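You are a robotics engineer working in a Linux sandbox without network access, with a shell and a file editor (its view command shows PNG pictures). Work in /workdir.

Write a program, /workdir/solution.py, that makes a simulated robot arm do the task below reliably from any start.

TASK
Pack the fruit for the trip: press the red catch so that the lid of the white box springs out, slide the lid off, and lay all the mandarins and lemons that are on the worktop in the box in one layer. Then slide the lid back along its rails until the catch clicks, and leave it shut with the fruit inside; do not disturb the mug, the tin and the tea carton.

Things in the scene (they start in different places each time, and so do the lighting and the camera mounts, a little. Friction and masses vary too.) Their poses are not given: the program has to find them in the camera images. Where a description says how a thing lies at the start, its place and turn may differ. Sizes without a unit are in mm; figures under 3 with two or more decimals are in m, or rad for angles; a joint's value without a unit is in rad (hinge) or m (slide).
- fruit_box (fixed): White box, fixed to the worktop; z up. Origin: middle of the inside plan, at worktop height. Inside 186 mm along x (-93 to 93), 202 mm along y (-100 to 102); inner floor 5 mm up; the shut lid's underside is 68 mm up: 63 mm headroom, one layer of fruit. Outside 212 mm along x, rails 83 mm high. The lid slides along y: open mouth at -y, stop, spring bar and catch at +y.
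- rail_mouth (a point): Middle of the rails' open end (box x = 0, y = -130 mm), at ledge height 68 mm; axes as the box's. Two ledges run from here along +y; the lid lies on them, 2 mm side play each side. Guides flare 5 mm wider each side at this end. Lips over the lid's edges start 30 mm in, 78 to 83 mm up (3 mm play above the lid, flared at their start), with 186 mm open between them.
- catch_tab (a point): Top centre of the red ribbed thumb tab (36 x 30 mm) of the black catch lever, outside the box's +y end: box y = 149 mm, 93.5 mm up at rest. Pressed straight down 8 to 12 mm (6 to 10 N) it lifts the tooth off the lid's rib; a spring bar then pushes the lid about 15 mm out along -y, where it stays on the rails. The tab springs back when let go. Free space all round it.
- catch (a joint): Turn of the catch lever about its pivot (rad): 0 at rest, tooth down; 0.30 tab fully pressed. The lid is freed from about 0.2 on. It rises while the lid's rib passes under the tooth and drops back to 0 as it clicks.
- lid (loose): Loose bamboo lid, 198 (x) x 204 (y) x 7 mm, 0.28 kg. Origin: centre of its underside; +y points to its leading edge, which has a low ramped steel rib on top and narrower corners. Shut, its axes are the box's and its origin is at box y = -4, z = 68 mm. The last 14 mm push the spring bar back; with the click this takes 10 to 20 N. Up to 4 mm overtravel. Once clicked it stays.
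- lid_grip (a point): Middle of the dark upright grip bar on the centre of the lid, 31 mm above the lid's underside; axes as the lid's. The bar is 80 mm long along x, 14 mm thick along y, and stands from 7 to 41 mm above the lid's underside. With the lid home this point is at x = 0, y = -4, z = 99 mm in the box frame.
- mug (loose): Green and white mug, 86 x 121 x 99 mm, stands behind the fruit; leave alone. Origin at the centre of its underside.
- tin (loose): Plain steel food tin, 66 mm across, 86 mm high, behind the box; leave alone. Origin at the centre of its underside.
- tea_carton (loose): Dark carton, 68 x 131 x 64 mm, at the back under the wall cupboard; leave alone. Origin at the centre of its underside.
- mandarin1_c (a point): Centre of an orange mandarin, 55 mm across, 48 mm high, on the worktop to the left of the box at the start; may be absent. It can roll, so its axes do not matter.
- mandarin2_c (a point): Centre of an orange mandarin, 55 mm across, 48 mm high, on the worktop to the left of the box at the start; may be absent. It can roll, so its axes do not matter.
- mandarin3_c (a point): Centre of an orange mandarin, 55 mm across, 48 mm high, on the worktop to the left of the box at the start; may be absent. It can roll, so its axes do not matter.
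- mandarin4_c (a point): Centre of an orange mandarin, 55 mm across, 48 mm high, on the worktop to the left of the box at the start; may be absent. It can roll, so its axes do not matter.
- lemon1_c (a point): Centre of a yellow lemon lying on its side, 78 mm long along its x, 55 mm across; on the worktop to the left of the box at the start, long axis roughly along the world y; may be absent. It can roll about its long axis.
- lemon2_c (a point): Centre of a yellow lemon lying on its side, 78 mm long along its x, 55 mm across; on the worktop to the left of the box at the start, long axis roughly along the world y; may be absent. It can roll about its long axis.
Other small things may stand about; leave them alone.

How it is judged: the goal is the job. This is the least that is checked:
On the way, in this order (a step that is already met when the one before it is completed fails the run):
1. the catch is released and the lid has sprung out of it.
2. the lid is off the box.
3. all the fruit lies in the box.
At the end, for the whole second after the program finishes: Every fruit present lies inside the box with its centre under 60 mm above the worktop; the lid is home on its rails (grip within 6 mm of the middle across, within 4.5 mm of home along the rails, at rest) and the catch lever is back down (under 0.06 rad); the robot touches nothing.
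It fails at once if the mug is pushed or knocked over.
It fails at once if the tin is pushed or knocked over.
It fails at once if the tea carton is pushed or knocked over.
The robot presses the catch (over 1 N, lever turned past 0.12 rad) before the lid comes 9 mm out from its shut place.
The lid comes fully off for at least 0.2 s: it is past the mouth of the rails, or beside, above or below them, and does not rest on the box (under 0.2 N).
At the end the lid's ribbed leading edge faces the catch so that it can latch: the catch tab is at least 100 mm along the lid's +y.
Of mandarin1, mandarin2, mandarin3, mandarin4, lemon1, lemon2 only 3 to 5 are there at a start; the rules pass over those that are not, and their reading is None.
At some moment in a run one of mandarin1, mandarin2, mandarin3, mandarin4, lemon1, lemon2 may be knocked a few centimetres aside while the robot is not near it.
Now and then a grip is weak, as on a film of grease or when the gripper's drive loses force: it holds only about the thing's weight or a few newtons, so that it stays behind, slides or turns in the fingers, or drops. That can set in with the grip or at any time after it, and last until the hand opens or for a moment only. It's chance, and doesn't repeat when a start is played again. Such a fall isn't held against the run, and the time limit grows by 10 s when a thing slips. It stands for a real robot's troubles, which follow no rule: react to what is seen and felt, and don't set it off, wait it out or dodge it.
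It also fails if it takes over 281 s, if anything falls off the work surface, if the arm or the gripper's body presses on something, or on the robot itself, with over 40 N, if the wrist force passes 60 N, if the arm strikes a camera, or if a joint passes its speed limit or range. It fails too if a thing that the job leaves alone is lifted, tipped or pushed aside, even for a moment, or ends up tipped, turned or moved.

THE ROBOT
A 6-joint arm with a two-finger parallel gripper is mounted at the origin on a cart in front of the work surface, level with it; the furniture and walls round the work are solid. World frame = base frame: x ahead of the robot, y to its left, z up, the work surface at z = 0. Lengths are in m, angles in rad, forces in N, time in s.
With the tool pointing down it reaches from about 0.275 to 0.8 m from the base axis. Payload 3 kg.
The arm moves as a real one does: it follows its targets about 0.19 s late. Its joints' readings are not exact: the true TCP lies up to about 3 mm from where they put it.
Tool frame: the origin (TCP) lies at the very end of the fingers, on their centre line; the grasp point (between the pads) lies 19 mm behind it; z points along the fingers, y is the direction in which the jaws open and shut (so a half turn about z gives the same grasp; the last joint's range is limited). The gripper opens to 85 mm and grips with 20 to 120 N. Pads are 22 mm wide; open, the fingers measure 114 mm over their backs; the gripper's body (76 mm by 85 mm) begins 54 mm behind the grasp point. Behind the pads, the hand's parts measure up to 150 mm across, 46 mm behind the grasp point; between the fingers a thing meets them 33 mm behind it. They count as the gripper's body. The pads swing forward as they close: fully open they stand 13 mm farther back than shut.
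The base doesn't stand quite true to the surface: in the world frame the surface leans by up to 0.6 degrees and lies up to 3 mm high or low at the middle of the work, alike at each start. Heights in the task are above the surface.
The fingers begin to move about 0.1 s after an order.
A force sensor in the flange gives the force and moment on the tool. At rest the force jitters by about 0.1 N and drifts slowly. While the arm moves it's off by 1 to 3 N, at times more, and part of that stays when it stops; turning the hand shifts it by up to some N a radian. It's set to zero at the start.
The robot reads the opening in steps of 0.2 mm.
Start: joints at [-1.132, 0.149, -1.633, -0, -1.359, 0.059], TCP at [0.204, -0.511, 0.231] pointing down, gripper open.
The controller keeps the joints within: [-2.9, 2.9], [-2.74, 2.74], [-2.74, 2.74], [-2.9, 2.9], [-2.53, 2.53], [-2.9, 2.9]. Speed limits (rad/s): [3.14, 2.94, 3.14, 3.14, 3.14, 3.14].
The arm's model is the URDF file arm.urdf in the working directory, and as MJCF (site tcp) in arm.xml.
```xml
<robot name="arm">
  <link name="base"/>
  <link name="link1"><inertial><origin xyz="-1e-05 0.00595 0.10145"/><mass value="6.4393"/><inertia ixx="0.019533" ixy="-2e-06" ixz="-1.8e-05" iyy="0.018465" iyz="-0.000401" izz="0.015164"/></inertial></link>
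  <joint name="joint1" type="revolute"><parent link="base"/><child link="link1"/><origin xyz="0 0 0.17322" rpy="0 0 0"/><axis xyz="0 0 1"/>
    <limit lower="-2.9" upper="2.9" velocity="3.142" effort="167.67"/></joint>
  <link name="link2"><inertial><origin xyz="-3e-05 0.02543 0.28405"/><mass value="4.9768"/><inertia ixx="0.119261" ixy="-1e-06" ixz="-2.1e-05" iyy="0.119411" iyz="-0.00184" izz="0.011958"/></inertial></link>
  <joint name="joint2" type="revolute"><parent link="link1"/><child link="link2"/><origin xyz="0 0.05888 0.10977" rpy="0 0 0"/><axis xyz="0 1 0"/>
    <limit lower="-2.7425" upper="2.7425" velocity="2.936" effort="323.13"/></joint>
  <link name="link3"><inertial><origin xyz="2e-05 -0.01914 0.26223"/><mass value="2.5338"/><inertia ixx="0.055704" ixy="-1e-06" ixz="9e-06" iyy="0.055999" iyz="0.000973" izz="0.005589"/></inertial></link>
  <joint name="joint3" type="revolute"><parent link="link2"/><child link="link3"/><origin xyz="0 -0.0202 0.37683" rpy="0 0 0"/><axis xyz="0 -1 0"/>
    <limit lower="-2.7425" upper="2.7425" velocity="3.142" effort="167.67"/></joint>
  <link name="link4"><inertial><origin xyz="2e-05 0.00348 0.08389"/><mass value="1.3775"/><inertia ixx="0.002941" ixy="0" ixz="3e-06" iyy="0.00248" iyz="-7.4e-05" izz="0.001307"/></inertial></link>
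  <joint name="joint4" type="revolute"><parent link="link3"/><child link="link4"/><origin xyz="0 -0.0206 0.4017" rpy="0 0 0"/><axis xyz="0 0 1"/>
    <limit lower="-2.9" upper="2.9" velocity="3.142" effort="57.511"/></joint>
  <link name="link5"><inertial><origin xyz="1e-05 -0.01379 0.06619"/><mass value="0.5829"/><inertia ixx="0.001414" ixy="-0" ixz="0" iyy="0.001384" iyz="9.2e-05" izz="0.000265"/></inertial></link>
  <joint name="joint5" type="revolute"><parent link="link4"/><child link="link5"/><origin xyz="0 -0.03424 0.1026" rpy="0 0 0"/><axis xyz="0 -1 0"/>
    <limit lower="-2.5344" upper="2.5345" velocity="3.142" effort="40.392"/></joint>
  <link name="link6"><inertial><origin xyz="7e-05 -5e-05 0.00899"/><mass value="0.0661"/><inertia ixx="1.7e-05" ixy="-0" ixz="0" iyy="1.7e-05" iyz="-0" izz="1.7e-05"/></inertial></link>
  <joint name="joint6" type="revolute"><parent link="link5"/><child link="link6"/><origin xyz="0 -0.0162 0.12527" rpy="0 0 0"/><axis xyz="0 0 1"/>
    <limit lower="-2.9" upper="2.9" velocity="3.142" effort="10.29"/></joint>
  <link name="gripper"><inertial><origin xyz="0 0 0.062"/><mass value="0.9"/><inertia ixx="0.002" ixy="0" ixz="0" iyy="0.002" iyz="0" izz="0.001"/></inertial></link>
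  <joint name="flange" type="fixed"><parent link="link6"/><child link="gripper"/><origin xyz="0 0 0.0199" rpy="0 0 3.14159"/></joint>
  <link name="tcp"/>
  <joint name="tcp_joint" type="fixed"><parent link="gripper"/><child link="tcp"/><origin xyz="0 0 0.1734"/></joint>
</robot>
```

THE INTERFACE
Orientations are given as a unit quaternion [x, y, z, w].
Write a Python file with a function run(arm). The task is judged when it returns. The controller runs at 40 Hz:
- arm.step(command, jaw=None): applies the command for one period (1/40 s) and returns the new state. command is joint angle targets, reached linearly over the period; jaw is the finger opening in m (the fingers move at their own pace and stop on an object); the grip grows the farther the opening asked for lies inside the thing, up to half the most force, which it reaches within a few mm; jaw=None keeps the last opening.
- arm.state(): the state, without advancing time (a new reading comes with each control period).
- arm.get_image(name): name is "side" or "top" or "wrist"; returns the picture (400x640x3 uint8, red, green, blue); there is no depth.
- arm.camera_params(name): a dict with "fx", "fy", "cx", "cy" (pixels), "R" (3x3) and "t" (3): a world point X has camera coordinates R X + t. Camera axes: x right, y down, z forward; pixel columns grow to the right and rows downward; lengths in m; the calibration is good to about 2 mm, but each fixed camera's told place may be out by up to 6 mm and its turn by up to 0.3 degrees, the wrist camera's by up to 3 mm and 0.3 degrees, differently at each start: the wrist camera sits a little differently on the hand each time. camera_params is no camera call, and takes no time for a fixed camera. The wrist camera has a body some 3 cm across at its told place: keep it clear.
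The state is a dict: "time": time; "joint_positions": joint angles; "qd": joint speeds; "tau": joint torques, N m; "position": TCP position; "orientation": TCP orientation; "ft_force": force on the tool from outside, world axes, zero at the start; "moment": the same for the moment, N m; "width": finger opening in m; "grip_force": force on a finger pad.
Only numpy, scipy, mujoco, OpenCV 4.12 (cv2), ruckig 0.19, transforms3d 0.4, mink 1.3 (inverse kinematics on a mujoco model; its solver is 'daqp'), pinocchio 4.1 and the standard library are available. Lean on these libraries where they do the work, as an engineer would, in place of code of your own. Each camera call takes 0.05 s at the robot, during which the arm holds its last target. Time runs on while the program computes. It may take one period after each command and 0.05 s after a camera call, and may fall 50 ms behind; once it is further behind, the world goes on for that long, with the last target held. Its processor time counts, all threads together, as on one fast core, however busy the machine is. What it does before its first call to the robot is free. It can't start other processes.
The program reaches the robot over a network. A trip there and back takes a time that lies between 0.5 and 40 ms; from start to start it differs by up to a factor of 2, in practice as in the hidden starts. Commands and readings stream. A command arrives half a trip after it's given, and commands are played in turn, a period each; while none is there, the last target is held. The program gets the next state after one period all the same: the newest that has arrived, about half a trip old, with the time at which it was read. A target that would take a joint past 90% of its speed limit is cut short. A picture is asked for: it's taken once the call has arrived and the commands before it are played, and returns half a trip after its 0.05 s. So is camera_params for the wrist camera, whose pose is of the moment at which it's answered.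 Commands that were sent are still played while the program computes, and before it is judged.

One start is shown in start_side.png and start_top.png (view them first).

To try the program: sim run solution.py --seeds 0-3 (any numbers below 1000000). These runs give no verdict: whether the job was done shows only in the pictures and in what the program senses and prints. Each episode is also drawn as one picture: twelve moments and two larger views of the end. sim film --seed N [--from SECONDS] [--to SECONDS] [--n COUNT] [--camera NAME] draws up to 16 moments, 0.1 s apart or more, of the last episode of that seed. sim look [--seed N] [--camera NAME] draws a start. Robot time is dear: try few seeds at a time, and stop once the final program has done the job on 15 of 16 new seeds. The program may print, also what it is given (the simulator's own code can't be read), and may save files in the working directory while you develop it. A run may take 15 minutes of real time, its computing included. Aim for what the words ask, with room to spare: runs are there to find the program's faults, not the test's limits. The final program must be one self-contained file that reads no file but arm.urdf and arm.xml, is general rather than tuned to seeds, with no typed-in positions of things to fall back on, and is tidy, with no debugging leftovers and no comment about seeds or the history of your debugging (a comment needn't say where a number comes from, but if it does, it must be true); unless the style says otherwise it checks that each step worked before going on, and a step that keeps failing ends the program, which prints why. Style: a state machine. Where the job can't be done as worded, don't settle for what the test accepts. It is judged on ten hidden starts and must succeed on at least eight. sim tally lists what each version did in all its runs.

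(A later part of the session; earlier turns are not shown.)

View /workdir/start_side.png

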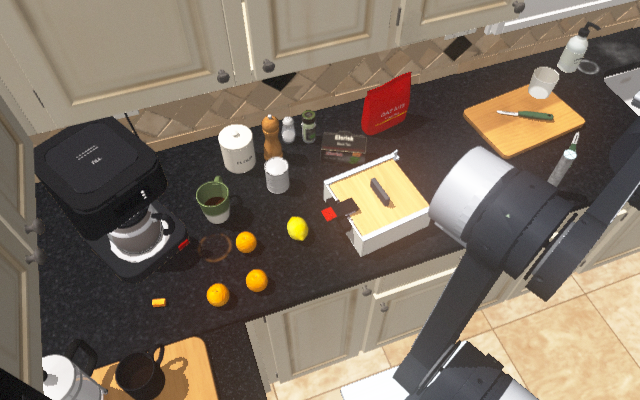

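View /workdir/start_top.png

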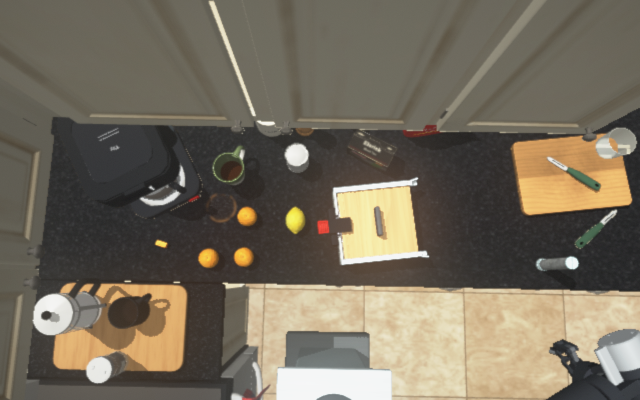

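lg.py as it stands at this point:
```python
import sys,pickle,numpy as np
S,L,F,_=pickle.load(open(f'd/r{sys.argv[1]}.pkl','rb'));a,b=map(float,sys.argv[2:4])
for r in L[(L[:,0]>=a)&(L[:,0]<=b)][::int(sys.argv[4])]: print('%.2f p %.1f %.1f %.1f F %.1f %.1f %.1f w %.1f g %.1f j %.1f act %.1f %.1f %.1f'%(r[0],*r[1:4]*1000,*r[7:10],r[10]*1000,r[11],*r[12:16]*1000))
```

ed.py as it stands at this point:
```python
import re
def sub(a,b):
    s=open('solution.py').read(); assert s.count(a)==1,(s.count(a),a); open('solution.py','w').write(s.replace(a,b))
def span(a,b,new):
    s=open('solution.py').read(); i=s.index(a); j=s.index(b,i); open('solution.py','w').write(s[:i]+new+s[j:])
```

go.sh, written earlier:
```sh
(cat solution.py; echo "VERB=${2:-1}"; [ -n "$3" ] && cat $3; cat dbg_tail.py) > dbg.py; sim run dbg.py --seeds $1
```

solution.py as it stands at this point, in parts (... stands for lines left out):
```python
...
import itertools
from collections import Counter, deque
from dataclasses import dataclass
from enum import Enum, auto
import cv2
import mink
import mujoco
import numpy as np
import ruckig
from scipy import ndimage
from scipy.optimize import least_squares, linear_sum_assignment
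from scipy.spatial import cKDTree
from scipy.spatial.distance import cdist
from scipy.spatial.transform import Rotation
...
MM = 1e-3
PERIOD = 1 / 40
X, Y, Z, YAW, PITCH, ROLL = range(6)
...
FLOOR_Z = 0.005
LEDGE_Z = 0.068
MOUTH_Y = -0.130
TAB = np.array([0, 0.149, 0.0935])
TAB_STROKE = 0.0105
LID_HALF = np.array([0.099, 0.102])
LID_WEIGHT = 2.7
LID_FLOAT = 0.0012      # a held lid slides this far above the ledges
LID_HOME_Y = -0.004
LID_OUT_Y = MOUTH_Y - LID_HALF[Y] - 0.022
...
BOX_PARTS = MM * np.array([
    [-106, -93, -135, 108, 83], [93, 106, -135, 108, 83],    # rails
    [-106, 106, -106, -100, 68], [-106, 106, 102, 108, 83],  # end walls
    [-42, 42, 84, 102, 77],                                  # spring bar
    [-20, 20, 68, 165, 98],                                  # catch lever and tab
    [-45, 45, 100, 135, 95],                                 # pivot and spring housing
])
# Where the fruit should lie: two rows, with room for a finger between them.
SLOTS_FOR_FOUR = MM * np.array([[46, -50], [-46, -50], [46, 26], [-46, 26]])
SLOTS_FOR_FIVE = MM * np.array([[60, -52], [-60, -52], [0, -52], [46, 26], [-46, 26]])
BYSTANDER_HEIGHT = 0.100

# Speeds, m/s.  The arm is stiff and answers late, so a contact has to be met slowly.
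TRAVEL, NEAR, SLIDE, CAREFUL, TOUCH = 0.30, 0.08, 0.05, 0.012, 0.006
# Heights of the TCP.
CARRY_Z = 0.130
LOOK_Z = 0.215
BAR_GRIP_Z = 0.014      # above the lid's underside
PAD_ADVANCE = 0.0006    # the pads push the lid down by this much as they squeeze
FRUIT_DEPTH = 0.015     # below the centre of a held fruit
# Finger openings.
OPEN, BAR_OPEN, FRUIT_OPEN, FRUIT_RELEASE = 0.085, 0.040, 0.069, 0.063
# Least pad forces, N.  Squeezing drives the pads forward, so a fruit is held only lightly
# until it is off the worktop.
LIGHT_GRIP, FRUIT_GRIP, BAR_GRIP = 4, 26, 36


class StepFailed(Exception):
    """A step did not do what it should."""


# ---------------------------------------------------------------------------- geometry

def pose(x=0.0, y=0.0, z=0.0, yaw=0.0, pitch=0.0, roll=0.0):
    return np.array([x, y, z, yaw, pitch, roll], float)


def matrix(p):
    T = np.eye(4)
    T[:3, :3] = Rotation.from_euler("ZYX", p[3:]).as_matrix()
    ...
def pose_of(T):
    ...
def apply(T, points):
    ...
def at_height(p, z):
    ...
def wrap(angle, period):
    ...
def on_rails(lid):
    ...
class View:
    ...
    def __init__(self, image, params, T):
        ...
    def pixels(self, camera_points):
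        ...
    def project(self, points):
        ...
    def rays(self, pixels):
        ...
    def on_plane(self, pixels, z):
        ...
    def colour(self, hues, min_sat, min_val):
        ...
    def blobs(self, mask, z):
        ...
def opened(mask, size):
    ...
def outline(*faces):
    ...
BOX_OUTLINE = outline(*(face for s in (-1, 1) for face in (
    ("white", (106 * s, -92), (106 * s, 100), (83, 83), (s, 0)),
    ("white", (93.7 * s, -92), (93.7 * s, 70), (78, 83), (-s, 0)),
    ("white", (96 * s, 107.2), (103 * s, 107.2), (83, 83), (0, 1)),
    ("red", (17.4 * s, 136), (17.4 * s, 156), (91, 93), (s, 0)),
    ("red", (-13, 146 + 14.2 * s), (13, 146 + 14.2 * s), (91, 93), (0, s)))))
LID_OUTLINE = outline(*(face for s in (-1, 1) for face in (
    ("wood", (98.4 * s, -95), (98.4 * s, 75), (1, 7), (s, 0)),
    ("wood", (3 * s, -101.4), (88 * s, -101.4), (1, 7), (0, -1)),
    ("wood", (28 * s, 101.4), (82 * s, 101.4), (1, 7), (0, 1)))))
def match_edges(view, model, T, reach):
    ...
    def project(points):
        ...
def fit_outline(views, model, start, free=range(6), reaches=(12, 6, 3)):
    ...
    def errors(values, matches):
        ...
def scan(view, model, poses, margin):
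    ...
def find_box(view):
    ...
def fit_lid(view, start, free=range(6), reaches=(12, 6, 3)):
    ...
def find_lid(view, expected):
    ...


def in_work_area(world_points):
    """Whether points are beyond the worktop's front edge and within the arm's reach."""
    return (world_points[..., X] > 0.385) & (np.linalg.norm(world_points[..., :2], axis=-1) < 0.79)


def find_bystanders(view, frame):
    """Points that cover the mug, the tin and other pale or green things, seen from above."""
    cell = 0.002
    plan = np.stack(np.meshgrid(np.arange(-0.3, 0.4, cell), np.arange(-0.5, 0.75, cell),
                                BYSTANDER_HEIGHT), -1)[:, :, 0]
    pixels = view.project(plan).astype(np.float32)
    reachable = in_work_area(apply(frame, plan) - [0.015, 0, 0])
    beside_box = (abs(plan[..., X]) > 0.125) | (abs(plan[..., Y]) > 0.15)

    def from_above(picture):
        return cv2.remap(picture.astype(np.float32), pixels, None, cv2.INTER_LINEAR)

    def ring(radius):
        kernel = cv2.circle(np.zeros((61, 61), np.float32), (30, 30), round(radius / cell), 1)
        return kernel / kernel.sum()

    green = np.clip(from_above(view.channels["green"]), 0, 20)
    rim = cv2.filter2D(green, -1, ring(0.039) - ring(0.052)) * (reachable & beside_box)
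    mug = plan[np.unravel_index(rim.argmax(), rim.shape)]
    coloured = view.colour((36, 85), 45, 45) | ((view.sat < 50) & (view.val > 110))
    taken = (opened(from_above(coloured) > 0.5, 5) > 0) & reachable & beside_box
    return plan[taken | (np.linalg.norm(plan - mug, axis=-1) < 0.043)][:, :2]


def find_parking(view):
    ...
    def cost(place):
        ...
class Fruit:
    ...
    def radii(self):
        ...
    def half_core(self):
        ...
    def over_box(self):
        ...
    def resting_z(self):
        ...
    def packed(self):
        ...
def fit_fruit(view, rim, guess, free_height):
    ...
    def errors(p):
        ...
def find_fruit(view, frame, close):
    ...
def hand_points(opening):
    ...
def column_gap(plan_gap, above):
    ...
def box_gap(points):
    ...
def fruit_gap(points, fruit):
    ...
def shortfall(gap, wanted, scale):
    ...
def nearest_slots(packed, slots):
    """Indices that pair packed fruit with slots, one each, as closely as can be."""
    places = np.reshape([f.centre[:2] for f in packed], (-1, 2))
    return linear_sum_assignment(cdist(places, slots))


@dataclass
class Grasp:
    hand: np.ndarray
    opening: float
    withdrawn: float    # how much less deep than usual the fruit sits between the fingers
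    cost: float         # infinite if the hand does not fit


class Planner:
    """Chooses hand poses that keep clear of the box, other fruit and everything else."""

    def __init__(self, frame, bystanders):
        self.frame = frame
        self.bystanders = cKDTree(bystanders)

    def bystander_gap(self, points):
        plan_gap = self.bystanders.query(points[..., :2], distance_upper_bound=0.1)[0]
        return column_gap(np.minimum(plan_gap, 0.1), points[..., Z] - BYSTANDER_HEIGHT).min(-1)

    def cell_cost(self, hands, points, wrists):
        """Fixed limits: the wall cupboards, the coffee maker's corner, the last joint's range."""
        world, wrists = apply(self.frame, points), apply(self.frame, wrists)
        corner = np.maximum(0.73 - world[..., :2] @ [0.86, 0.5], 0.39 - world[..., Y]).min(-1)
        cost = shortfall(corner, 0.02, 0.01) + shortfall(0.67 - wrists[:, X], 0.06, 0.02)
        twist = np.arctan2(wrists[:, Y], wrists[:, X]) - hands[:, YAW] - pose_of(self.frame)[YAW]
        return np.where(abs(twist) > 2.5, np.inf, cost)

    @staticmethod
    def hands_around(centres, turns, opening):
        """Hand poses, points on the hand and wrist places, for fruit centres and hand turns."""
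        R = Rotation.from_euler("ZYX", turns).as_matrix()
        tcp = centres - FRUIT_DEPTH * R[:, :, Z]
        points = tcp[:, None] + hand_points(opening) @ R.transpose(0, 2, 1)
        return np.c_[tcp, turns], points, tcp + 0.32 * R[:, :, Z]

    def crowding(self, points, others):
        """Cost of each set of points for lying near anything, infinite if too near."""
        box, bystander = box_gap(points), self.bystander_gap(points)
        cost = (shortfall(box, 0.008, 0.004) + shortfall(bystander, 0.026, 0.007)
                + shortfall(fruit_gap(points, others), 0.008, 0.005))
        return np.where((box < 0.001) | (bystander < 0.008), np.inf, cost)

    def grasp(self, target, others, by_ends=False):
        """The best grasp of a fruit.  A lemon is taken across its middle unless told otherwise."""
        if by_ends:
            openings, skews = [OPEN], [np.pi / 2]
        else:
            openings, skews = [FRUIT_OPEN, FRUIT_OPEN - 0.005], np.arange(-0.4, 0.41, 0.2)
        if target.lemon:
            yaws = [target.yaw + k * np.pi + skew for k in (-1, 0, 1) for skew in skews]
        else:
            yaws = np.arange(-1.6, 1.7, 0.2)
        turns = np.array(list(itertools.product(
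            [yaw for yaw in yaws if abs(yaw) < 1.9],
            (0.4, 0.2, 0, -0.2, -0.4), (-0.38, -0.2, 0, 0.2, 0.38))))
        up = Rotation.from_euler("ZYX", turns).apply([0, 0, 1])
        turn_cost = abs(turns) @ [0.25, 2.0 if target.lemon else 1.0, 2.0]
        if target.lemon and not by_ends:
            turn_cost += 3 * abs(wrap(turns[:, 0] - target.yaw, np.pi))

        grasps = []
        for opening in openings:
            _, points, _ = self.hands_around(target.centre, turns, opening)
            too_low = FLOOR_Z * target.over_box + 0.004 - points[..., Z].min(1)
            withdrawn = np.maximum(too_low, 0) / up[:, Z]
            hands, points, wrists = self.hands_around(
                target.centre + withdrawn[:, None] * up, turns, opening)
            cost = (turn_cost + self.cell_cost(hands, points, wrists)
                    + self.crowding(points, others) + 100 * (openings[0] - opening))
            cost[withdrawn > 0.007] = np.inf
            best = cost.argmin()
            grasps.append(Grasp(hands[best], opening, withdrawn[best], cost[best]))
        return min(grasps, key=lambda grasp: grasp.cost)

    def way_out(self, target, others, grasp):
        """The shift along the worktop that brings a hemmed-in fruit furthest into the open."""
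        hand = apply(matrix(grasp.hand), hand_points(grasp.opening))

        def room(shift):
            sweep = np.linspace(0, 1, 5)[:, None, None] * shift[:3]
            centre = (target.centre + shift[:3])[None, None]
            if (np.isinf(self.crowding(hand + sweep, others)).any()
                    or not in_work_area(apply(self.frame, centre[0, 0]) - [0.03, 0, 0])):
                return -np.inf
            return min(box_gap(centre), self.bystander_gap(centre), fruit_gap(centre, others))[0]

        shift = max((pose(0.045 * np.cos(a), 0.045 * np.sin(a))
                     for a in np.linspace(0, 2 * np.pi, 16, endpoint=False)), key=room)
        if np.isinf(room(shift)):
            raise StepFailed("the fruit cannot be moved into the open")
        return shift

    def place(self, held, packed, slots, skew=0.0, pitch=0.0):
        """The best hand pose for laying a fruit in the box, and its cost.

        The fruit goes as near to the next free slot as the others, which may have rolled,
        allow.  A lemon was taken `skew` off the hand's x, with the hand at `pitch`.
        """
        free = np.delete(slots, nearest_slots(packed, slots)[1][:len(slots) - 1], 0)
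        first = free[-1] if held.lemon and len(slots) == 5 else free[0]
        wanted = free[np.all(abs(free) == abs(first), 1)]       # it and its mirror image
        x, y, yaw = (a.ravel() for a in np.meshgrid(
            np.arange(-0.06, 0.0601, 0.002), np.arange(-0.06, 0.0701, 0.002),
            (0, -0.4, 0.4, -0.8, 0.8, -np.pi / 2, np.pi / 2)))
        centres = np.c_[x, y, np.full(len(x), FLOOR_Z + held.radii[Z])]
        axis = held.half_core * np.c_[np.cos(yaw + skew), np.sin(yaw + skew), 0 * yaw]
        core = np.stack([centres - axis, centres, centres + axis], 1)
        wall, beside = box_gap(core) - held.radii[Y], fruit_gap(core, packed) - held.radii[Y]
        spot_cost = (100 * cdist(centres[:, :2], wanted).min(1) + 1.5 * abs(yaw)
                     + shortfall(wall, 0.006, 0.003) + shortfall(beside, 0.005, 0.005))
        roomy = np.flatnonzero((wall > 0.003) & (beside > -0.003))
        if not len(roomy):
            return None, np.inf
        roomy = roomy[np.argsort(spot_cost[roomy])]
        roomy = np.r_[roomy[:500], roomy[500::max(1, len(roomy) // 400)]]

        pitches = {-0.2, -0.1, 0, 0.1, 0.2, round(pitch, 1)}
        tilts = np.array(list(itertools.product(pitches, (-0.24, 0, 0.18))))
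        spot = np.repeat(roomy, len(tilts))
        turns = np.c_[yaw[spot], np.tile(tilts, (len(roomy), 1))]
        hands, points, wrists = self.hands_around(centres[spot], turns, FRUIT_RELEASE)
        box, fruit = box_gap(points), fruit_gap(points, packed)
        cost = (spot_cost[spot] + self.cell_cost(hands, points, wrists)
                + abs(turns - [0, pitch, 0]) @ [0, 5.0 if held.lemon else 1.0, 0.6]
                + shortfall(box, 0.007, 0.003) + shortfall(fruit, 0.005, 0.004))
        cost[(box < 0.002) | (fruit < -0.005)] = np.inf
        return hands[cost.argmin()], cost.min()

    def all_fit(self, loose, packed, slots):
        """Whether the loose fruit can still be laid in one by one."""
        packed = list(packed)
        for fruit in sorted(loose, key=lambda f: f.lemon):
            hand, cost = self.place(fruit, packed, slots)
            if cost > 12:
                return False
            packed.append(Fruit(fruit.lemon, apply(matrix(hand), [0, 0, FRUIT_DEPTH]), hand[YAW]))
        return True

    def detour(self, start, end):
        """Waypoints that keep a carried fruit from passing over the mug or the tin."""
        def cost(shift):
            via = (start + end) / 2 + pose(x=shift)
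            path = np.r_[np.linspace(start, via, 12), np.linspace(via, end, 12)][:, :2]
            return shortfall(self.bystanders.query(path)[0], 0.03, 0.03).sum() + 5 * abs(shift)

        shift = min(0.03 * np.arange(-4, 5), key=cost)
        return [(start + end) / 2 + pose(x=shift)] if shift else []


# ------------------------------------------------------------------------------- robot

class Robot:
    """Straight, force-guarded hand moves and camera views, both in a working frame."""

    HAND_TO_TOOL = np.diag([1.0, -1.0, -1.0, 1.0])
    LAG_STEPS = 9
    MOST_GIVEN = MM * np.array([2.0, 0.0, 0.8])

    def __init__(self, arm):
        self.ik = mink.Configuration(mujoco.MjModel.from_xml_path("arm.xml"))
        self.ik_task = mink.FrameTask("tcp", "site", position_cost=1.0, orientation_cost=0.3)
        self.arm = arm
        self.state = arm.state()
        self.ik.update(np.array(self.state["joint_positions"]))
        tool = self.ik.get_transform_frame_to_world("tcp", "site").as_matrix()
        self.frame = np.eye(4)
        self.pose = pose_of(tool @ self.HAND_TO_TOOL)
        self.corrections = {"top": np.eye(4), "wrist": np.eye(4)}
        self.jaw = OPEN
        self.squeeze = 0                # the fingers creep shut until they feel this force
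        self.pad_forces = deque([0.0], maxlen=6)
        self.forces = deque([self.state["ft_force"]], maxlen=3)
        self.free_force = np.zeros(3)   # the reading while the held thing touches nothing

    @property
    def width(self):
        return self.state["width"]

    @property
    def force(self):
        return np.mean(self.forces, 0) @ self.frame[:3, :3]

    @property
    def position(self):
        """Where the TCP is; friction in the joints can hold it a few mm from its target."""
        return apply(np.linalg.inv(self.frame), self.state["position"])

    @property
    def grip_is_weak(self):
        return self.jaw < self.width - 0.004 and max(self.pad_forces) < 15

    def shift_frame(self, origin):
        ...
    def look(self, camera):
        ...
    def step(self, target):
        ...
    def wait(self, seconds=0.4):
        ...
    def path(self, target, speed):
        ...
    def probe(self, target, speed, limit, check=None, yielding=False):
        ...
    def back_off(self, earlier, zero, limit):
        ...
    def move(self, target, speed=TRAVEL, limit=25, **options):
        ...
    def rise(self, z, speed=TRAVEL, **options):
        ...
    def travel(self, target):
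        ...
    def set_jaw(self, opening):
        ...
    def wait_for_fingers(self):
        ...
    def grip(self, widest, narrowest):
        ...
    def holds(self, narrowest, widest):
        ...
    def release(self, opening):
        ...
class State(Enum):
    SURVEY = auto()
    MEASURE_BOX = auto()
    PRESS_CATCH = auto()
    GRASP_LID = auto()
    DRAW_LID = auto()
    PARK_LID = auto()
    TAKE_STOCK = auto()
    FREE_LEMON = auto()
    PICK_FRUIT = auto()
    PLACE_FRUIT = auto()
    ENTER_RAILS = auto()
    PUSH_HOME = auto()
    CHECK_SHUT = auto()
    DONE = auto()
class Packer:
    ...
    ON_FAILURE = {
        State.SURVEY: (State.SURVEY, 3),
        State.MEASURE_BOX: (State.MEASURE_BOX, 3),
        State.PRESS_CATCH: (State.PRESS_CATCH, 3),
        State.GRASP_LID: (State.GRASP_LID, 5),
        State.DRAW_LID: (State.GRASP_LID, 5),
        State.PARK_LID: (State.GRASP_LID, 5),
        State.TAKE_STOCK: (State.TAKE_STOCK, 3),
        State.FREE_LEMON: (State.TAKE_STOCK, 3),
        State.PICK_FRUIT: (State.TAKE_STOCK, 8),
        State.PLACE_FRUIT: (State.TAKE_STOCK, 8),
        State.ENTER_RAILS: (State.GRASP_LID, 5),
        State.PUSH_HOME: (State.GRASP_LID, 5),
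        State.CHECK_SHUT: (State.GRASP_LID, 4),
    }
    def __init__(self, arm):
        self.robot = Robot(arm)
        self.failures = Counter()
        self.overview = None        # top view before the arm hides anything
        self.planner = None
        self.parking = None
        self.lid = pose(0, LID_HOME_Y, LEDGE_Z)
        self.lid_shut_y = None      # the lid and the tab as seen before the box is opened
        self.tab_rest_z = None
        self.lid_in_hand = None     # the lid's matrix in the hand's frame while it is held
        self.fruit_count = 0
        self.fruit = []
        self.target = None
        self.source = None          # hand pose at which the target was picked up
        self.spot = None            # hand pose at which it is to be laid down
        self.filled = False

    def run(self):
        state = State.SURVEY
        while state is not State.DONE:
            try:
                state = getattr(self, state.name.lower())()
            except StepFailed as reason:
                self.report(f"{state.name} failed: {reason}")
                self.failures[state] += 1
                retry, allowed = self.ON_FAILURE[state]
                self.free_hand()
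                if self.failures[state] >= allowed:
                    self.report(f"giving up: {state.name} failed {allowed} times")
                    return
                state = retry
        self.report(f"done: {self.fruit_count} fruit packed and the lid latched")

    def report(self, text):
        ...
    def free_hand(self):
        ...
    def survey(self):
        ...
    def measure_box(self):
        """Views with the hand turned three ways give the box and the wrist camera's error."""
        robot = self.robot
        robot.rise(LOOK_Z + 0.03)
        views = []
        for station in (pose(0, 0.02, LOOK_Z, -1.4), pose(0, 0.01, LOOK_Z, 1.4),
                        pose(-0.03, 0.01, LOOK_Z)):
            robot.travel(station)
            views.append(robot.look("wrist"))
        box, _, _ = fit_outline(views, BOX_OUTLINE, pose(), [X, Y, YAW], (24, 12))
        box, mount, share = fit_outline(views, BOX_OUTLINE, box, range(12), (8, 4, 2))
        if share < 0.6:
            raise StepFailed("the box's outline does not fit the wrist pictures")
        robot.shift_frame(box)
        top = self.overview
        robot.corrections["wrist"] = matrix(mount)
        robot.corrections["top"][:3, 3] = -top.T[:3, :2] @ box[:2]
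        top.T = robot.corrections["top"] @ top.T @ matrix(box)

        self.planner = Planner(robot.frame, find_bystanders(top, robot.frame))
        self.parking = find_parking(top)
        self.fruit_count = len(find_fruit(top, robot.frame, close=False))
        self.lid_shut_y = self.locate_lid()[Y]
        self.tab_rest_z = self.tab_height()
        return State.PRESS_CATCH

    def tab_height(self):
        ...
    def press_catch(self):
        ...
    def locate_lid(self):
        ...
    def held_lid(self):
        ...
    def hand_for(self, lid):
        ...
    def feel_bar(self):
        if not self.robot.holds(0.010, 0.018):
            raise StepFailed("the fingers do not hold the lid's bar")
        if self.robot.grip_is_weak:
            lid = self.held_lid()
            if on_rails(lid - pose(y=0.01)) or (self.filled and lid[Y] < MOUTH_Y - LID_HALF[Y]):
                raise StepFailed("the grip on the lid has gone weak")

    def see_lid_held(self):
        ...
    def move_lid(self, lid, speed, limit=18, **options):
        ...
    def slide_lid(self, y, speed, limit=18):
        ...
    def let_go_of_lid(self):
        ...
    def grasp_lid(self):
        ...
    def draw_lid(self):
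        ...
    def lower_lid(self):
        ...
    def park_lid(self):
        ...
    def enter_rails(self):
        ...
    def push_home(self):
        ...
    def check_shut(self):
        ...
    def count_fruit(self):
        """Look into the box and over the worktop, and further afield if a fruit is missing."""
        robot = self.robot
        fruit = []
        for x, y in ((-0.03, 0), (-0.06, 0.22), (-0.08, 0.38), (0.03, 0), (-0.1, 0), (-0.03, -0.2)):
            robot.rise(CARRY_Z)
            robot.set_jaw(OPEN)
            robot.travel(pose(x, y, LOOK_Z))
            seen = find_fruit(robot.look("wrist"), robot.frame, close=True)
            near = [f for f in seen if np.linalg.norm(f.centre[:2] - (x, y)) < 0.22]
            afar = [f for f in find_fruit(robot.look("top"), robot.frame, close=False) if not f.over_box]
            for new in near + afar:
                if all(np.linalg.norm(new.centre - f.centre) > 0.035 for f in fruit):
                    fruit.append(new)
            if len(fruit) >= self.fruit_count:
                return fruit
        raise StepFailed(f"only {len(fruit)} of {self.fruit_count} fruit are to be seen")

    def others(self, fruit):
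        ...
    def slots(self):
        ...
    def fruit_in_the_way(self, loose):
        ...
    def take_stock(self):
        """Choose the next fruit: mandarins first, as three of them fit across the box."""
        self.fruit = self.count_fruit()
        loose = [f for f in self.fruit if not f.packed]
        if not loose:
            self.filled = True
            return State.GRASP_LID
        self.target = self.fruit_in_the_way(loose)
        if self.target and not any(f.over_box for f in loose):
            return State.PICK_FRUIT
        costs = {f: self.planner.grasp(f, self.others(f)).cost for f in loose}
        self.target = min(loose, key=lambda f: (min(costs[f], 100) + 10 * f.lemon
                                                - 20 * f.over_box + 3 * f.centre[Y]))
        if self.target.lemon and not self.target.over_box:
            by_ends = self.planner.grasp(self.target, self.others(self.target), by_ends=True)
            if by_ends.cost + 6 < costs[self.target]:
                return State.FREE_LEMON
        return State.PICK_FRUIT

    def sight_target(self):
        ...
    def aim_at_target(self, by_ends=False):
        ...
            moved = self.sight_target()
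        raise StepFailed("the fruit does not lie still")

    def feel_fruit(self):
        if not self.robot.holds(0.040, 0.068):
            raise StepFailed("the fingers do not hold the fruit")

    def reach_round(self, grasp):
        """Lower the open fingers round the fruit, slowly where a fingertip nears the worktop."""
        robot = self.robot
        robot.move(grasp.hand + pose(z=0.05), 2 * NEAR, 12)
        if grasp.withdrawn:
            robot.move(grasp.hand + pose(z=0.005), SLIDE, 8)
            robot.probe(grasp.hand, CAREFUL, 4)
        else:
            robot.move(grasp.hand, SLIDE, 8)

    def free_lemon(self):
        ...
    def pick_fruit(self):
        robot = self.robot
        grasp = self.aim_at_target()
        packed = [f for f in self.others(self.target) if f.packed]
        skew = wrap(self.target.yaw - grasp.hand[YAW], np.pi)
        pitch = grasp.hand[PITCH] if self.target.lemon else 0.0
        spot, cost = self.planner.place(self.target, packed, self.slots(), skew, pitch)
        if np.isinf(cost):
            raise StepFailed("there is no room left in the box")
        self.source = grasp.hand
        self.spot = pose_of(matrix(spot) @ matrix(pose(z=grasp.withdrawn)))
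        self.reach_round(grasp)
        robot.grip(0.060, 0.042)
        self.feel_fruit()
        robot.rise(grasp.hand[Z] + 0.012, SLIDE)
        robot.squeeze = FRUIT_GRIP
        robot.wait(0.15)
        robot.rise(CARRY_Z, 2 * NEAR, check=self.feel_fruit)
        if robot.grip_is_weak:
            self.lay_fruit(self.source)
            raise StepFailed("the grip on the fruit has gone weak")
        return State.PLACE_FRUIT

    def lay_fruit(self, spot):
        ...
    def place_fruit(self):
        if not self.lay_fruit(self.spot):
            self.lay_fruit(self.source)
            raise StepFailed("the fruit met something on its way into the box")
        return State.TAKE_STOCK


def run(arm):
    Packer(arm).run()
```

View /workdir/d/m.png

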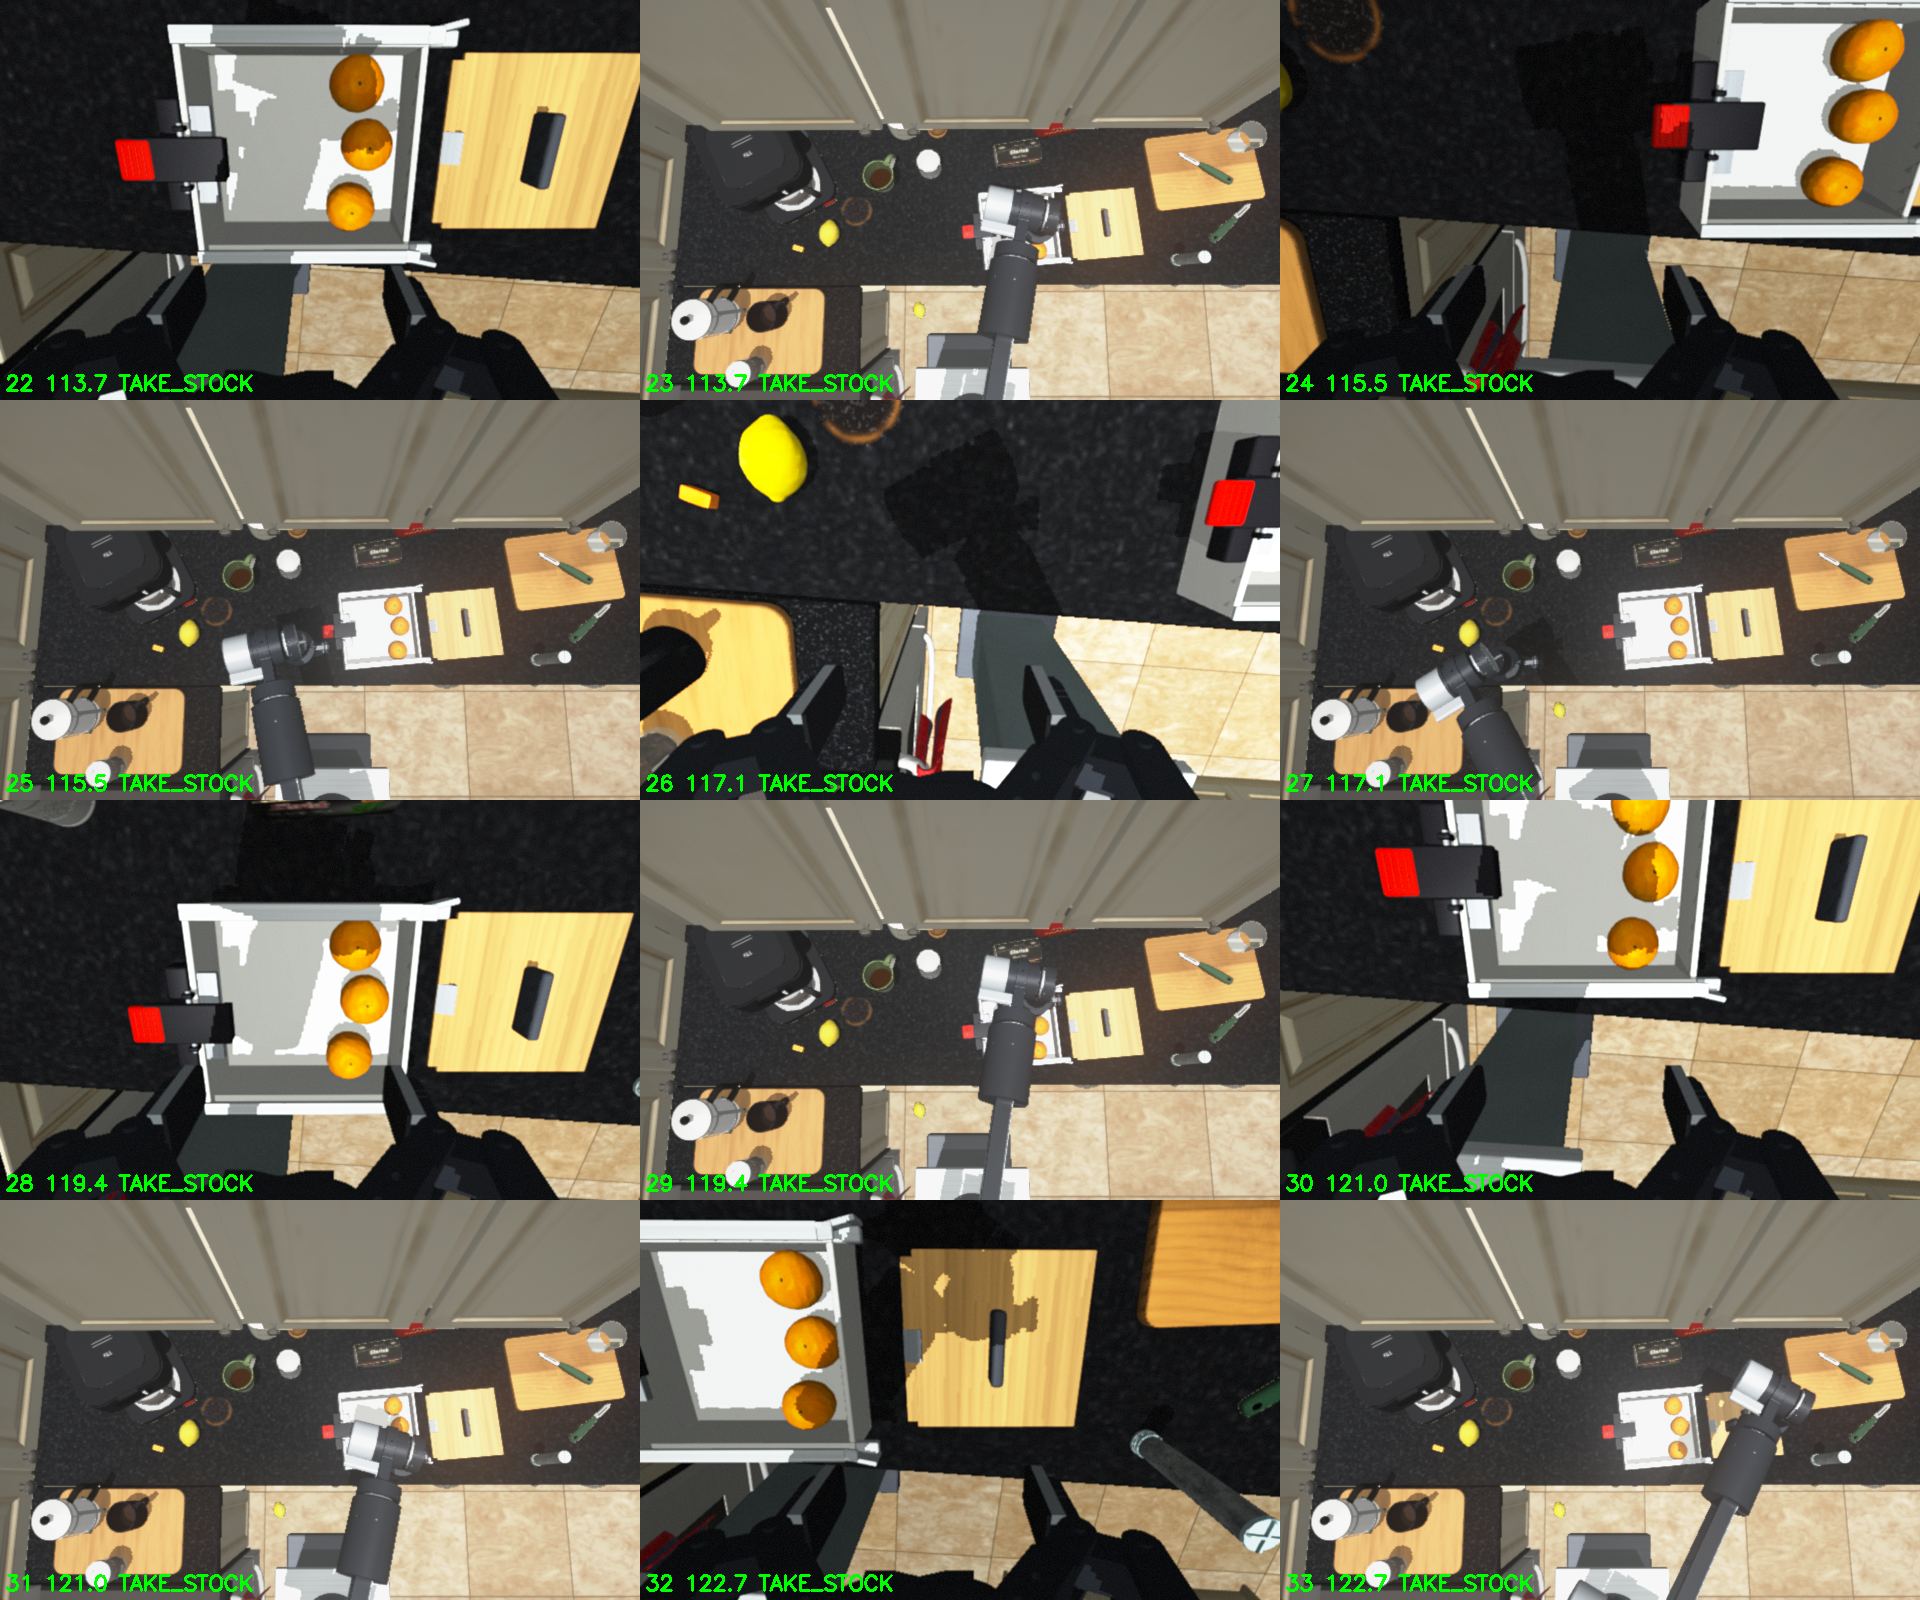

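```bash
cd /workdir; python3 lg.py 3375 75.6 79.4 6; python3 - <<'E'
from ed import *
sub('''    """A step did not do what it should."""
''','''    """A step did not do what it should."""


class WeakGrip(StepFailed):
    """The fingers still hold the thing, but with far less force than was asked."""
''')
sub('raise StepFailed("the grip on the lid has gone weak")','raise WeakGrip("the grip on the lid has gone weak")')
sub('self.jaw < self.width - 0.004 and','self.jaw < self.width - 0.0025 and')
span('''        robot.rise(CARRY_Z, 2 * NEAR, check=self.feel_fruit)
        if robot.grip''','def run(arm)','''        try:
            robot.rise(CARRY_Z, 2 * NEAR, check=self.feel_fruit_firm)
        except WeakGrip:
            self.lay_down(self.source)
            raise
        return State.PLACE_FRUIT

    def carry_over(self, spot):
        robot = self.robot
        robot.rise(CARRY_Z, NEAR, check=self.feel_fruit)
        above = at_height(spot, CARRY_Z)
        for waypoint in [*self.planner.detour(robot.pose, above), above]:
            robot.move(waypoint, check=self.feel_fruit)
        robot.wait(0.3)

    def lay_down(self, spot):
        """Lower the fruit until it touches.  If that is at the spot, let go and return True."""
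        robot = self.robot
        for height, speed, limit in ((0.045, NEAR, 10), (0.016, SLIDE, 7), (0.005, CAREFUL, 4),
                                     (-0.002, TOUCH, 3)):
            stop = spot + pose(z=height)
            if stop[Z] < robot.pose[Z] and robot.probe(stop, speed, limit, self.feel_fruit):
                break
        if robot.pose[Z] > spot[Z] + 0.02:
            return False
        robot.wait(0.15)
        robot.release(robot.width + 0.010)
        robot.rise(spot[Z] + 0.045, NEAR)
        return True

    def place_fruit(self):
        self.carry_over(self.spot)
        if not self.lay_down(self.spot):
            self.carry_over(self.source)
            self.lay_down(self.source)
            raise StepFailed("the fruit met something on its way into the box")
        return State.TAKE_STOCK


''')
sub('''            self.lay_down(self.source)
            raise
''','''            robot.wait(0.25)
            self.lay_down(self.source)
            raise
''')
sub('''    def reach_round(self''','''    def feel_fruit_firm(self):
        self.feel_fruit()
        if self.robot.grip_is_weak:
            raise WeakGrip("the grip on the fruit has gone weak")

    def reach_round(self''')
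sub('''        raise StepFailed(f"only {len(fruit)} of {self.fruit_count} fruit are to be seen")
''','''        if not self.failures[State.TAKE_STOCK]:
            raise StepFailed(f"only {len(fruit)} of {self.fruit_count} fruit are to be seen")
        self.fruit_lost = self.fruit_count - len(fruit)
        self.report(f"{self.fruit_lost} fruit not found within reach; packing the rest")
        return fruit
''')
sub('len(fruit) >= self.fruit_count:','len(fruit) >= self.fruit_count - self.fruit_lost:')
sub('''        self.fruit_count = 0
''','''        self.fruit_count = 0        # as seen at the start
        self.fruit_lost = 0
        self.tidyings_left = 4      # moves that only make room
''')
sub('''        self.report(f"done: {self.fruit_count} fruit packed and the lid latched")''','''        total = max(self.fruit_count, len(self.fruit))
        self.report(f"the lid is latched with {len(self.fruit)} of {total} fruit in the box")''')
sub('''        self.target = self.fruit_in_the_way(loose)
        if self.target and not any(f.over_box for f in loose):
            return State.PICK_FRUIT
''','''        if self.tidyings_left and not any(f.over_box for f in loose):
            self.target = self.fruit_in_the_way(loose)
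            if self.target:
                self.tidyings_left -= 1
                return State.PICK_FRUIT
''')
sub('if self.target.lemon and not self.target.over_box:','if self.tidyings_left and self.target.lemon and not self.target.over_box:')
sub('''                return State.FREE_LEMON''','''                self.tidyings_left -= 1
                return State.FREE_LEMON''')
span('    @property\n    def position','    @property\n    def grip_is_weak','')
# low things
sub('''def find_bystanders(view, frame):
    """Points that cover the mug, the tin and other pale or green things, seen from above."""''','''def find_bystanders(view, frame, fruit):
    """Points in plan that cover the tall things (mug, tin) and the small bright ones."""''')
sub('''    return plan[taken | (np.linalg.norm(plan - mug, axis=-1) < 0.043)][:, :2]
''','''    tall = plan[taken | (np.linalg.norm(plan - mug, axis=-1) < 0.043)]

    small = view.on_plane(np.argwhere((view.sat > 90) & (view.val > 150))[:, ::-1], SMALL_HEIGHT / 2)
    keep = in_work_area(apply(frame, small) - [0.015, 0, 0]) & (abs(small).max(1) > 0.19)
    for f in fruit:
        keep &= np.linalg.norm(small - f.centre, axis=1) > 0.055
    return tall[:, :2], small[keep, :2]
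''')
sub('BYSTANDER_HEIGHT = 0.100\n','# Heights allowed for the things that are left alone.\nTALL_HEIGHT, SMALL_HEIGHT = 0.100, 0.025\n')
sub('                                BYSTANDER_HEIGHT)','                                TALL_HEIGHT)')
span('    def __init__(self, frame, bystanders)','    def cell_cost','''    def __init__(self, frame, tall, small):
        self.frame = frame
        self.tall, self.small = cKDTree(tall), cKDTree(small)

    def bystander_gap(self, points):
        gaps = []
        for things, height in ((self.tall, TALL_HEIGHT), (self.small, SMALL_HEIGHT)):
            plan_gap = things.query(points[..., :2], distance_upper_bound=0.1)[0]
            gaps.append(column_gap(np.minimum(plan_gap, 0.1), points[..., Z] - height))
        return np.min(gaps, axis=(0, -1))

''')
sub('self.bystanders.query(path)','self.tall.query(path)')
span('        self.planner = Planner(robot','        self.lid_shut_y = self.locate','''        fruit = find_fruit(top, robot.frame, close=False)
        self.fruit_count = len(fruit)
        self.planner = Planner(robot.frame, *find_bystanders(top, robot.frame, fruit))
        self.parking = find_parking(top)
''')
sub('''        robot.corrections["wrist"] = matrix(mount)
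        robot.corrections["top"][:3, 3] = -top.T[:3, :2] @ box[:2]
        top.T = robot.corrections["top"] @ top.T @ matrix(box)
''','''        top_error = matrix(pose(*-top.T[:3, :2] @ box[:2]))     # makes both cameras agree
        top.T = top_error @ top.T @ matrix(box)
        for camera, error in (("wrist", matrix(mount)), ("top", top_error)):
            robot.corrections[camera] = error @ robot.corrections[camera]
''')
sub('CARRY_Z = 0.130','CARRY_Z = 0.133')
E
cat > inj2.py <<'E'
def inject(P):
    r=P.robot; o=r.arm; st={'n':0,'done':set(),'until':-1}
    op=Planner.place
    def place(s,held,packed,*a):
        h,c=op(s,held,packed,*a)
        if len(packed)==2 and 'stray' not in st['done']: st['done'].add('stray');print('INJECT stray');return pose(0.01,0.01,.014),0
        return h,c
    Planner.place=place
    ot=P.take_stock
    def ts():
        n=ot()
        if n is State.PICK_FRUIT and P.target.lemon and 'free' not in st['done']: st['done'].add('free');return State.FREE_LEMON
        return n
    P.take_stock=ts
    class A:
        def __getattr__(s,k): return getattr(o,k)
        def step(s,q,jaw):
            t=r.state['time'];lid=P.lid_in_hand is not None;y=r.pose[1];npk=sum(f.packed for f in P.fruit)
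            C={'lid_air':lid and not P.filled and y<-0.25 and r.pose[2]<.075,
               'lid_enter':lid and P.filled and y>-0.185 and r.pose[2]>.07}
            for k,c in C.items():
                if c and k not in st['done']: st['done'].add(k);st['until']=t+.6;st['w']=r.width+.008;print('INJECT',k,t)
            return o.step(q,st['w'] if t<st['until'] else jaw)
    r.arm=A()
E
time bash go.sh 37 1 inj2.py
```

```text
75.61 p 41.8 305.3 9.0 F -0.1 0.7 -0.3 w 53.8 g 0.0 j 53.1 act 41.7 305.8 9.0
75.76 p 41.8 305.3 9.0 F -0.1 0.8 -0.1 w 52.8 g 0.0 j 52.2 act 41.7 305.8 9.0
75.91 p 41.8 305.3 9.0 F -0.3 0.8 0.1 w 51.9 g 0.1 j 51.3 act 41.7 305.8 9.0
76.06 p 41.8 305.3 9.0 F -0.2 1.0 0.4 w 51.1 g 0.3 j 50.4 act 41.7 305.8 9.0
76.21 p 41.8 305.3 9.0 F -1.7 0.4 6.9 w 50.2 g 6.6 j 49.7 act 41.7 305.8 9.0
76.36 p 41.8 305.3 9.0 F -3.1 -0.3 12.6 w 50.0 g 12.6 j 49.7 act 41.7 305.8 9.1
76.51 p 41.8 305.3 10.6 F -3.4 -0.3 12.6 w 50.0 g 12.6 j 49.7 act 41.7 305.8 9.1
76.66 p 41.8 305.3 17.7 F -3.3 -0.1 12.8 w 50.0 g 12.6 j 49.7 act 41.7 305.8 9.1
76.81 p 41.8 305.3 21.0 F 0.1 1.0 -0.9 w 50.0 g 12.4 j 49.7 act 40.9 305.6 9.7
76.96 p 41.8 305.3 21.0 F -0.2 0.6 -1.0 w 49.7 g 14.0 j 48.9 act 39.3 305.2 14.2
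77.11 p 41.8 305.3 22.6 F 0.2 0.7 -1.3 w 49.2 g 28.5 j 48.0 act 39.7 305.3 17.7
77.26 p 41.8 305.3 36.7 F -0.6 0.6 -1.8 w 48.8 g 37.7 j 48.0 act 39.2 305.2 20.2
77.41 p 41.8 305.3 60.2 F -0.5 0.3 -1.9 w 49.2 g 21.0 j 47.9 act 39.9 305.5 32.1
77.56 p 41.8 305.3 84.2 F 0.7 1.2 -0.6 w 49.2 g 19.7 j 47.0 act 41.4 306.1 53.8
77.71 p 41.8 305.3 108.1 F 0.6 0.5 -1.4 w 49.2 g 19.7 j 46.1 act 41.8 306.5 77.6
77.86 p 41.8 305.3 126.2 F 0.1 1.1 -0.9 w 49.2 g 19.7 j 45.2 act 42.0 306.3 101.2
78.01 p 41.8 305.3 130.0 F -0.3 0.4 -0.3 w 49.2 g 19.7 j 44.3 act 42.2 306.5 120.2
78.16 p 41.3 303.7 130.0 F 0.3 0.5 -0.6 w 49.2 g 19.7 j 43.4 act 41.9 306.4 127.8
78.31 p 37.2 289.3 130.0 F -0.7 1.3 -1.8 w 49.2 g 19.7 j 43.2 act 41.4 304.1 129.3
78.46 p 27.8 257.0 130.0 F 0.4 1.7 -0.8 w 49.2 g 19.7 j 43.2 act 41.5 292.8 132.9
78.61 p 15.1 213.1 130.0 F -0.2 1.5 -0.4 w 49.2 g 19.7 j 43.2 act 32.0 264.8 131.5
78.76 p 2.1 168.1 130.0 F -0.5 1.1 -1.3 w 49.2 g 19.7 j 43.2 act 20.1 225.0 130.9
78.91 p -10.9 123.1 130.0 F 0.6 0.8 -1.6 w 49.2 g 19.7 j 43.2 act 7.8 181.3 131.1
79.06 p -24.0 78.1 130.0 F -0.2 1.0 -0.4 w 49.2 g 19.7 j 43.2 act -5.0 136.6 131.2
79.21 p -37.0 33.1 130.0 F -1.1 1.8 -0.2 w 49.2 g 19.7 j 43.2 act -18.0 91.7 131.2
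79.36 p -49.3 -9.5 130.0 F -0.5 0.1 -0.7 w 50.7 g 0.1 j 43.2 act -31.0 46.8 131.4
seed 37: ran (213.12 s, 6.62 s of it while the program computed)
  peaks (forces smoothed over 0.04 s; joint_speed as a share of its limit): {'wrist_N': 35.71, 'joint_speed': 0.41}
  printed:
      0.0 SURVEY      F[0. 0. 0.] [ 0. -4. 68.  0.  0.  0.] g0
      0.0 MEASURE_BOX F[5.3 5.2 1.5] [575.4 -82.5   1.    4.1   0.4   0.4][-0.7 -0.   0.1  0.1  0.1  0.1] n=5 shut -4.5
      9.5 PRESS_CATCH F[4.7 3.7 4.8] [  0.  -23.6  68.    0.    0.    0. ] g0
     18.9 GRASP_LID   F[2.1 3.4 5.5] [  0.  -23.5  69.2   0.   -0.   -0. ] g24
     23.7 DRAW_LID    F[ 2.6  7.7 14.4] [   0. -254.   70.    0.   -0.   -0.] g55
    INJECT lid_air 29.3917
     29.1 PARK_LID    F[ 1.9  4.4 19.7] [   0.4 -253.7    0.     0.3    0.     0. ] g0
     33.9 TAKE_STOCK  F[1.5 1.3 1.3] L(-107 492 28 y11) L(-12 452 27 y-26) M(-105 346 24) M(-113 248 24) M(12 335 24)
     35.9 PICK_FRUIT  F[ 3.2  1.5 15.4] [-110.9  247.8  133.     0.    -0.    -0. ] w51.4 g37
     45.2 PLACE_FRUIT F[1.5 2.2 7.2] [ 60.9 -49.6  14.7  -0.  -11.5 -13.8] zmin 17.5
     52.1 TAKE_STOCK  F[1.1 1.5 1.7] M(63 -50 29) L(-106 491 28 y12) L(-12 452 27 y-26) M(-105 346 24) M(12 335 24)
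     54.2 PICK_FRUIT  F[ 2.9  2.2 14.5] [-102.5  344.4  133.     0.    -0.    -0. ] w50.9 g39
     64.2 PLACE_FRUIT F[1.5 2.  9.2] [-60.9 -49.6  14.7   0.   11.5 -13.8] zmin 18.0
     71.3 TAKE_STOCK  F[1.2 1.3 2. ] M(63 -50 29) M(-64 -50 29) L(-107 492 28 y11) L(-12 452 27 y-24) M(12 335 24)
    INJECT stray
     73.3 PICK_FRUIT  F[ 2.4  2.2 11. ] [ 17.7 333.1 133.  -11.5 -11.5  -0. ] w49.0 g40
     83.4 PLACE_FRUIT F[ 6.4 44.5  6.2] [10. 10. 14.  0.  0.  0.] zmin 22.5
     89.6 TAKE_STOCK  F[0.8 1.6 1.6] M(63 -50 29) M(4 10 29) M(-64 -50 29) L(-106 491 28 y11) L(-12 452 27 y-26)
     91.6 PICK_FRUIT  F[ 4.   4.1 11.2] [  5.6  10.5 133.  -68.8  -0.   -0. ] w52.1 g41
    101.1 PLACE_FRUIT F[ 1.5  4.1 10.3] [  0.  -49.6  14.4   0.    0.  -13.8] zmin 16.6
    108.3 TAKE_STOCK  F[1.5 2.1 2.3] M(63 -50 29) M(-0 -49 29) M(-64 -50 29) L(-106 491 28 y11) L(-12 452 27 y-26)
    110.3 FREE_LEMON  F[ 4.6  4.  15.3] [   0.4 -253.7    0.     0.3    0.     0. ] g0
    121.7 TAKE_STOCK  F[3.9 1.1 2.1] M(63 -50 29) M(-0 -50 29) M(-64 -50 29) L(-106 492 28 y10) L(-11 408 27 y-24)
    124.0 PICK_FRUIT  F[ 1.7  3.7 11. ] [ -7.  405.6 133.  -28.   -0.   -0. ] w52.6 g38
    134.2 PLACE_FRUIT F[ 2.3  4.9 12.8] [-46.   26.   17.5  22.9   0.    0. ] zmin 16.3
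    142.3 TAKE_STOCK  F[2.  1.  1.2] M(63 -50 29) M(-0 -50 29) L(-47 26 32 y22) M(-64 -50 29) L(-106 491 28 y11)
    144.4 PICK_FRUIT  F[ 3.2  3.  13.5] [-102.1  489.2  133.     6.2   -0.    -0. ] w52.6 g37
    155.1 PLACE_FRUIT F[3.4 1.6 8.9] [ 46.   26.   17.5 -22.9   0.    0. ] zmin 16.9
    163.4 TAKE_STOCK  F[1.2 1.6 1.1] L(44 25 32 y-18) M(63 -50 29) M(-1 -49 29) L(-48 26 32 y25) M(-64 -50 29)
    165.5 GRASP_LID   F[1.9 1.2 5.3] [   0.5 -253.9    1.2    0.2   -0.    -0. ] g20
    171.6 DRAW_LID    F[3.4 1.8 5.6] [   0.5 -253.9    8.4    0.2   -0.    -0. ] g55
    INJECT lid_enter 178.95
    172.0 ENTER_RAILS F[2.5 1.5 8.1] [   0.  -183.2   69.     0.    -0.    -0. ] g0
    [179.1 s] ENTER_RAILS failed: the fingers do not hold the lid's bar
    187.9 GRASP_LID   F[1.3 1.2 5. ] [   0.3 -253.9    1.2    0.1   -0.    -0. ] g20
    193.2 DRAW_LID    F[2.5 1.5 5.7] [   0.3 -253.9    8.4    0.1   -0.    -0. ] g55
    193.6 ENTER_RAILS F[0.8 1.2 1.2] [   0. -177.   69.    0.   -0.   -0.] g55
    201.3 PUSH_HOME   F[ 2.1 23.   3.6] [ 0.  -0.5 69.   0.  -0.  -0. ] g0
    210.0 CHECK_SHUT  F[0.8 1.3 2.3] [ 0.  -4.5 68.   0.   0.   0. ] g0
    [211.7 s] the lid is latched with 5 of 5 fruit in the box
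    tag 6600
seed 37 drawn, picture: /workdir/pics/film_11_37.png
1 run

real	5m45.067s
user	0m0.048s
sys	0m0.006s
```

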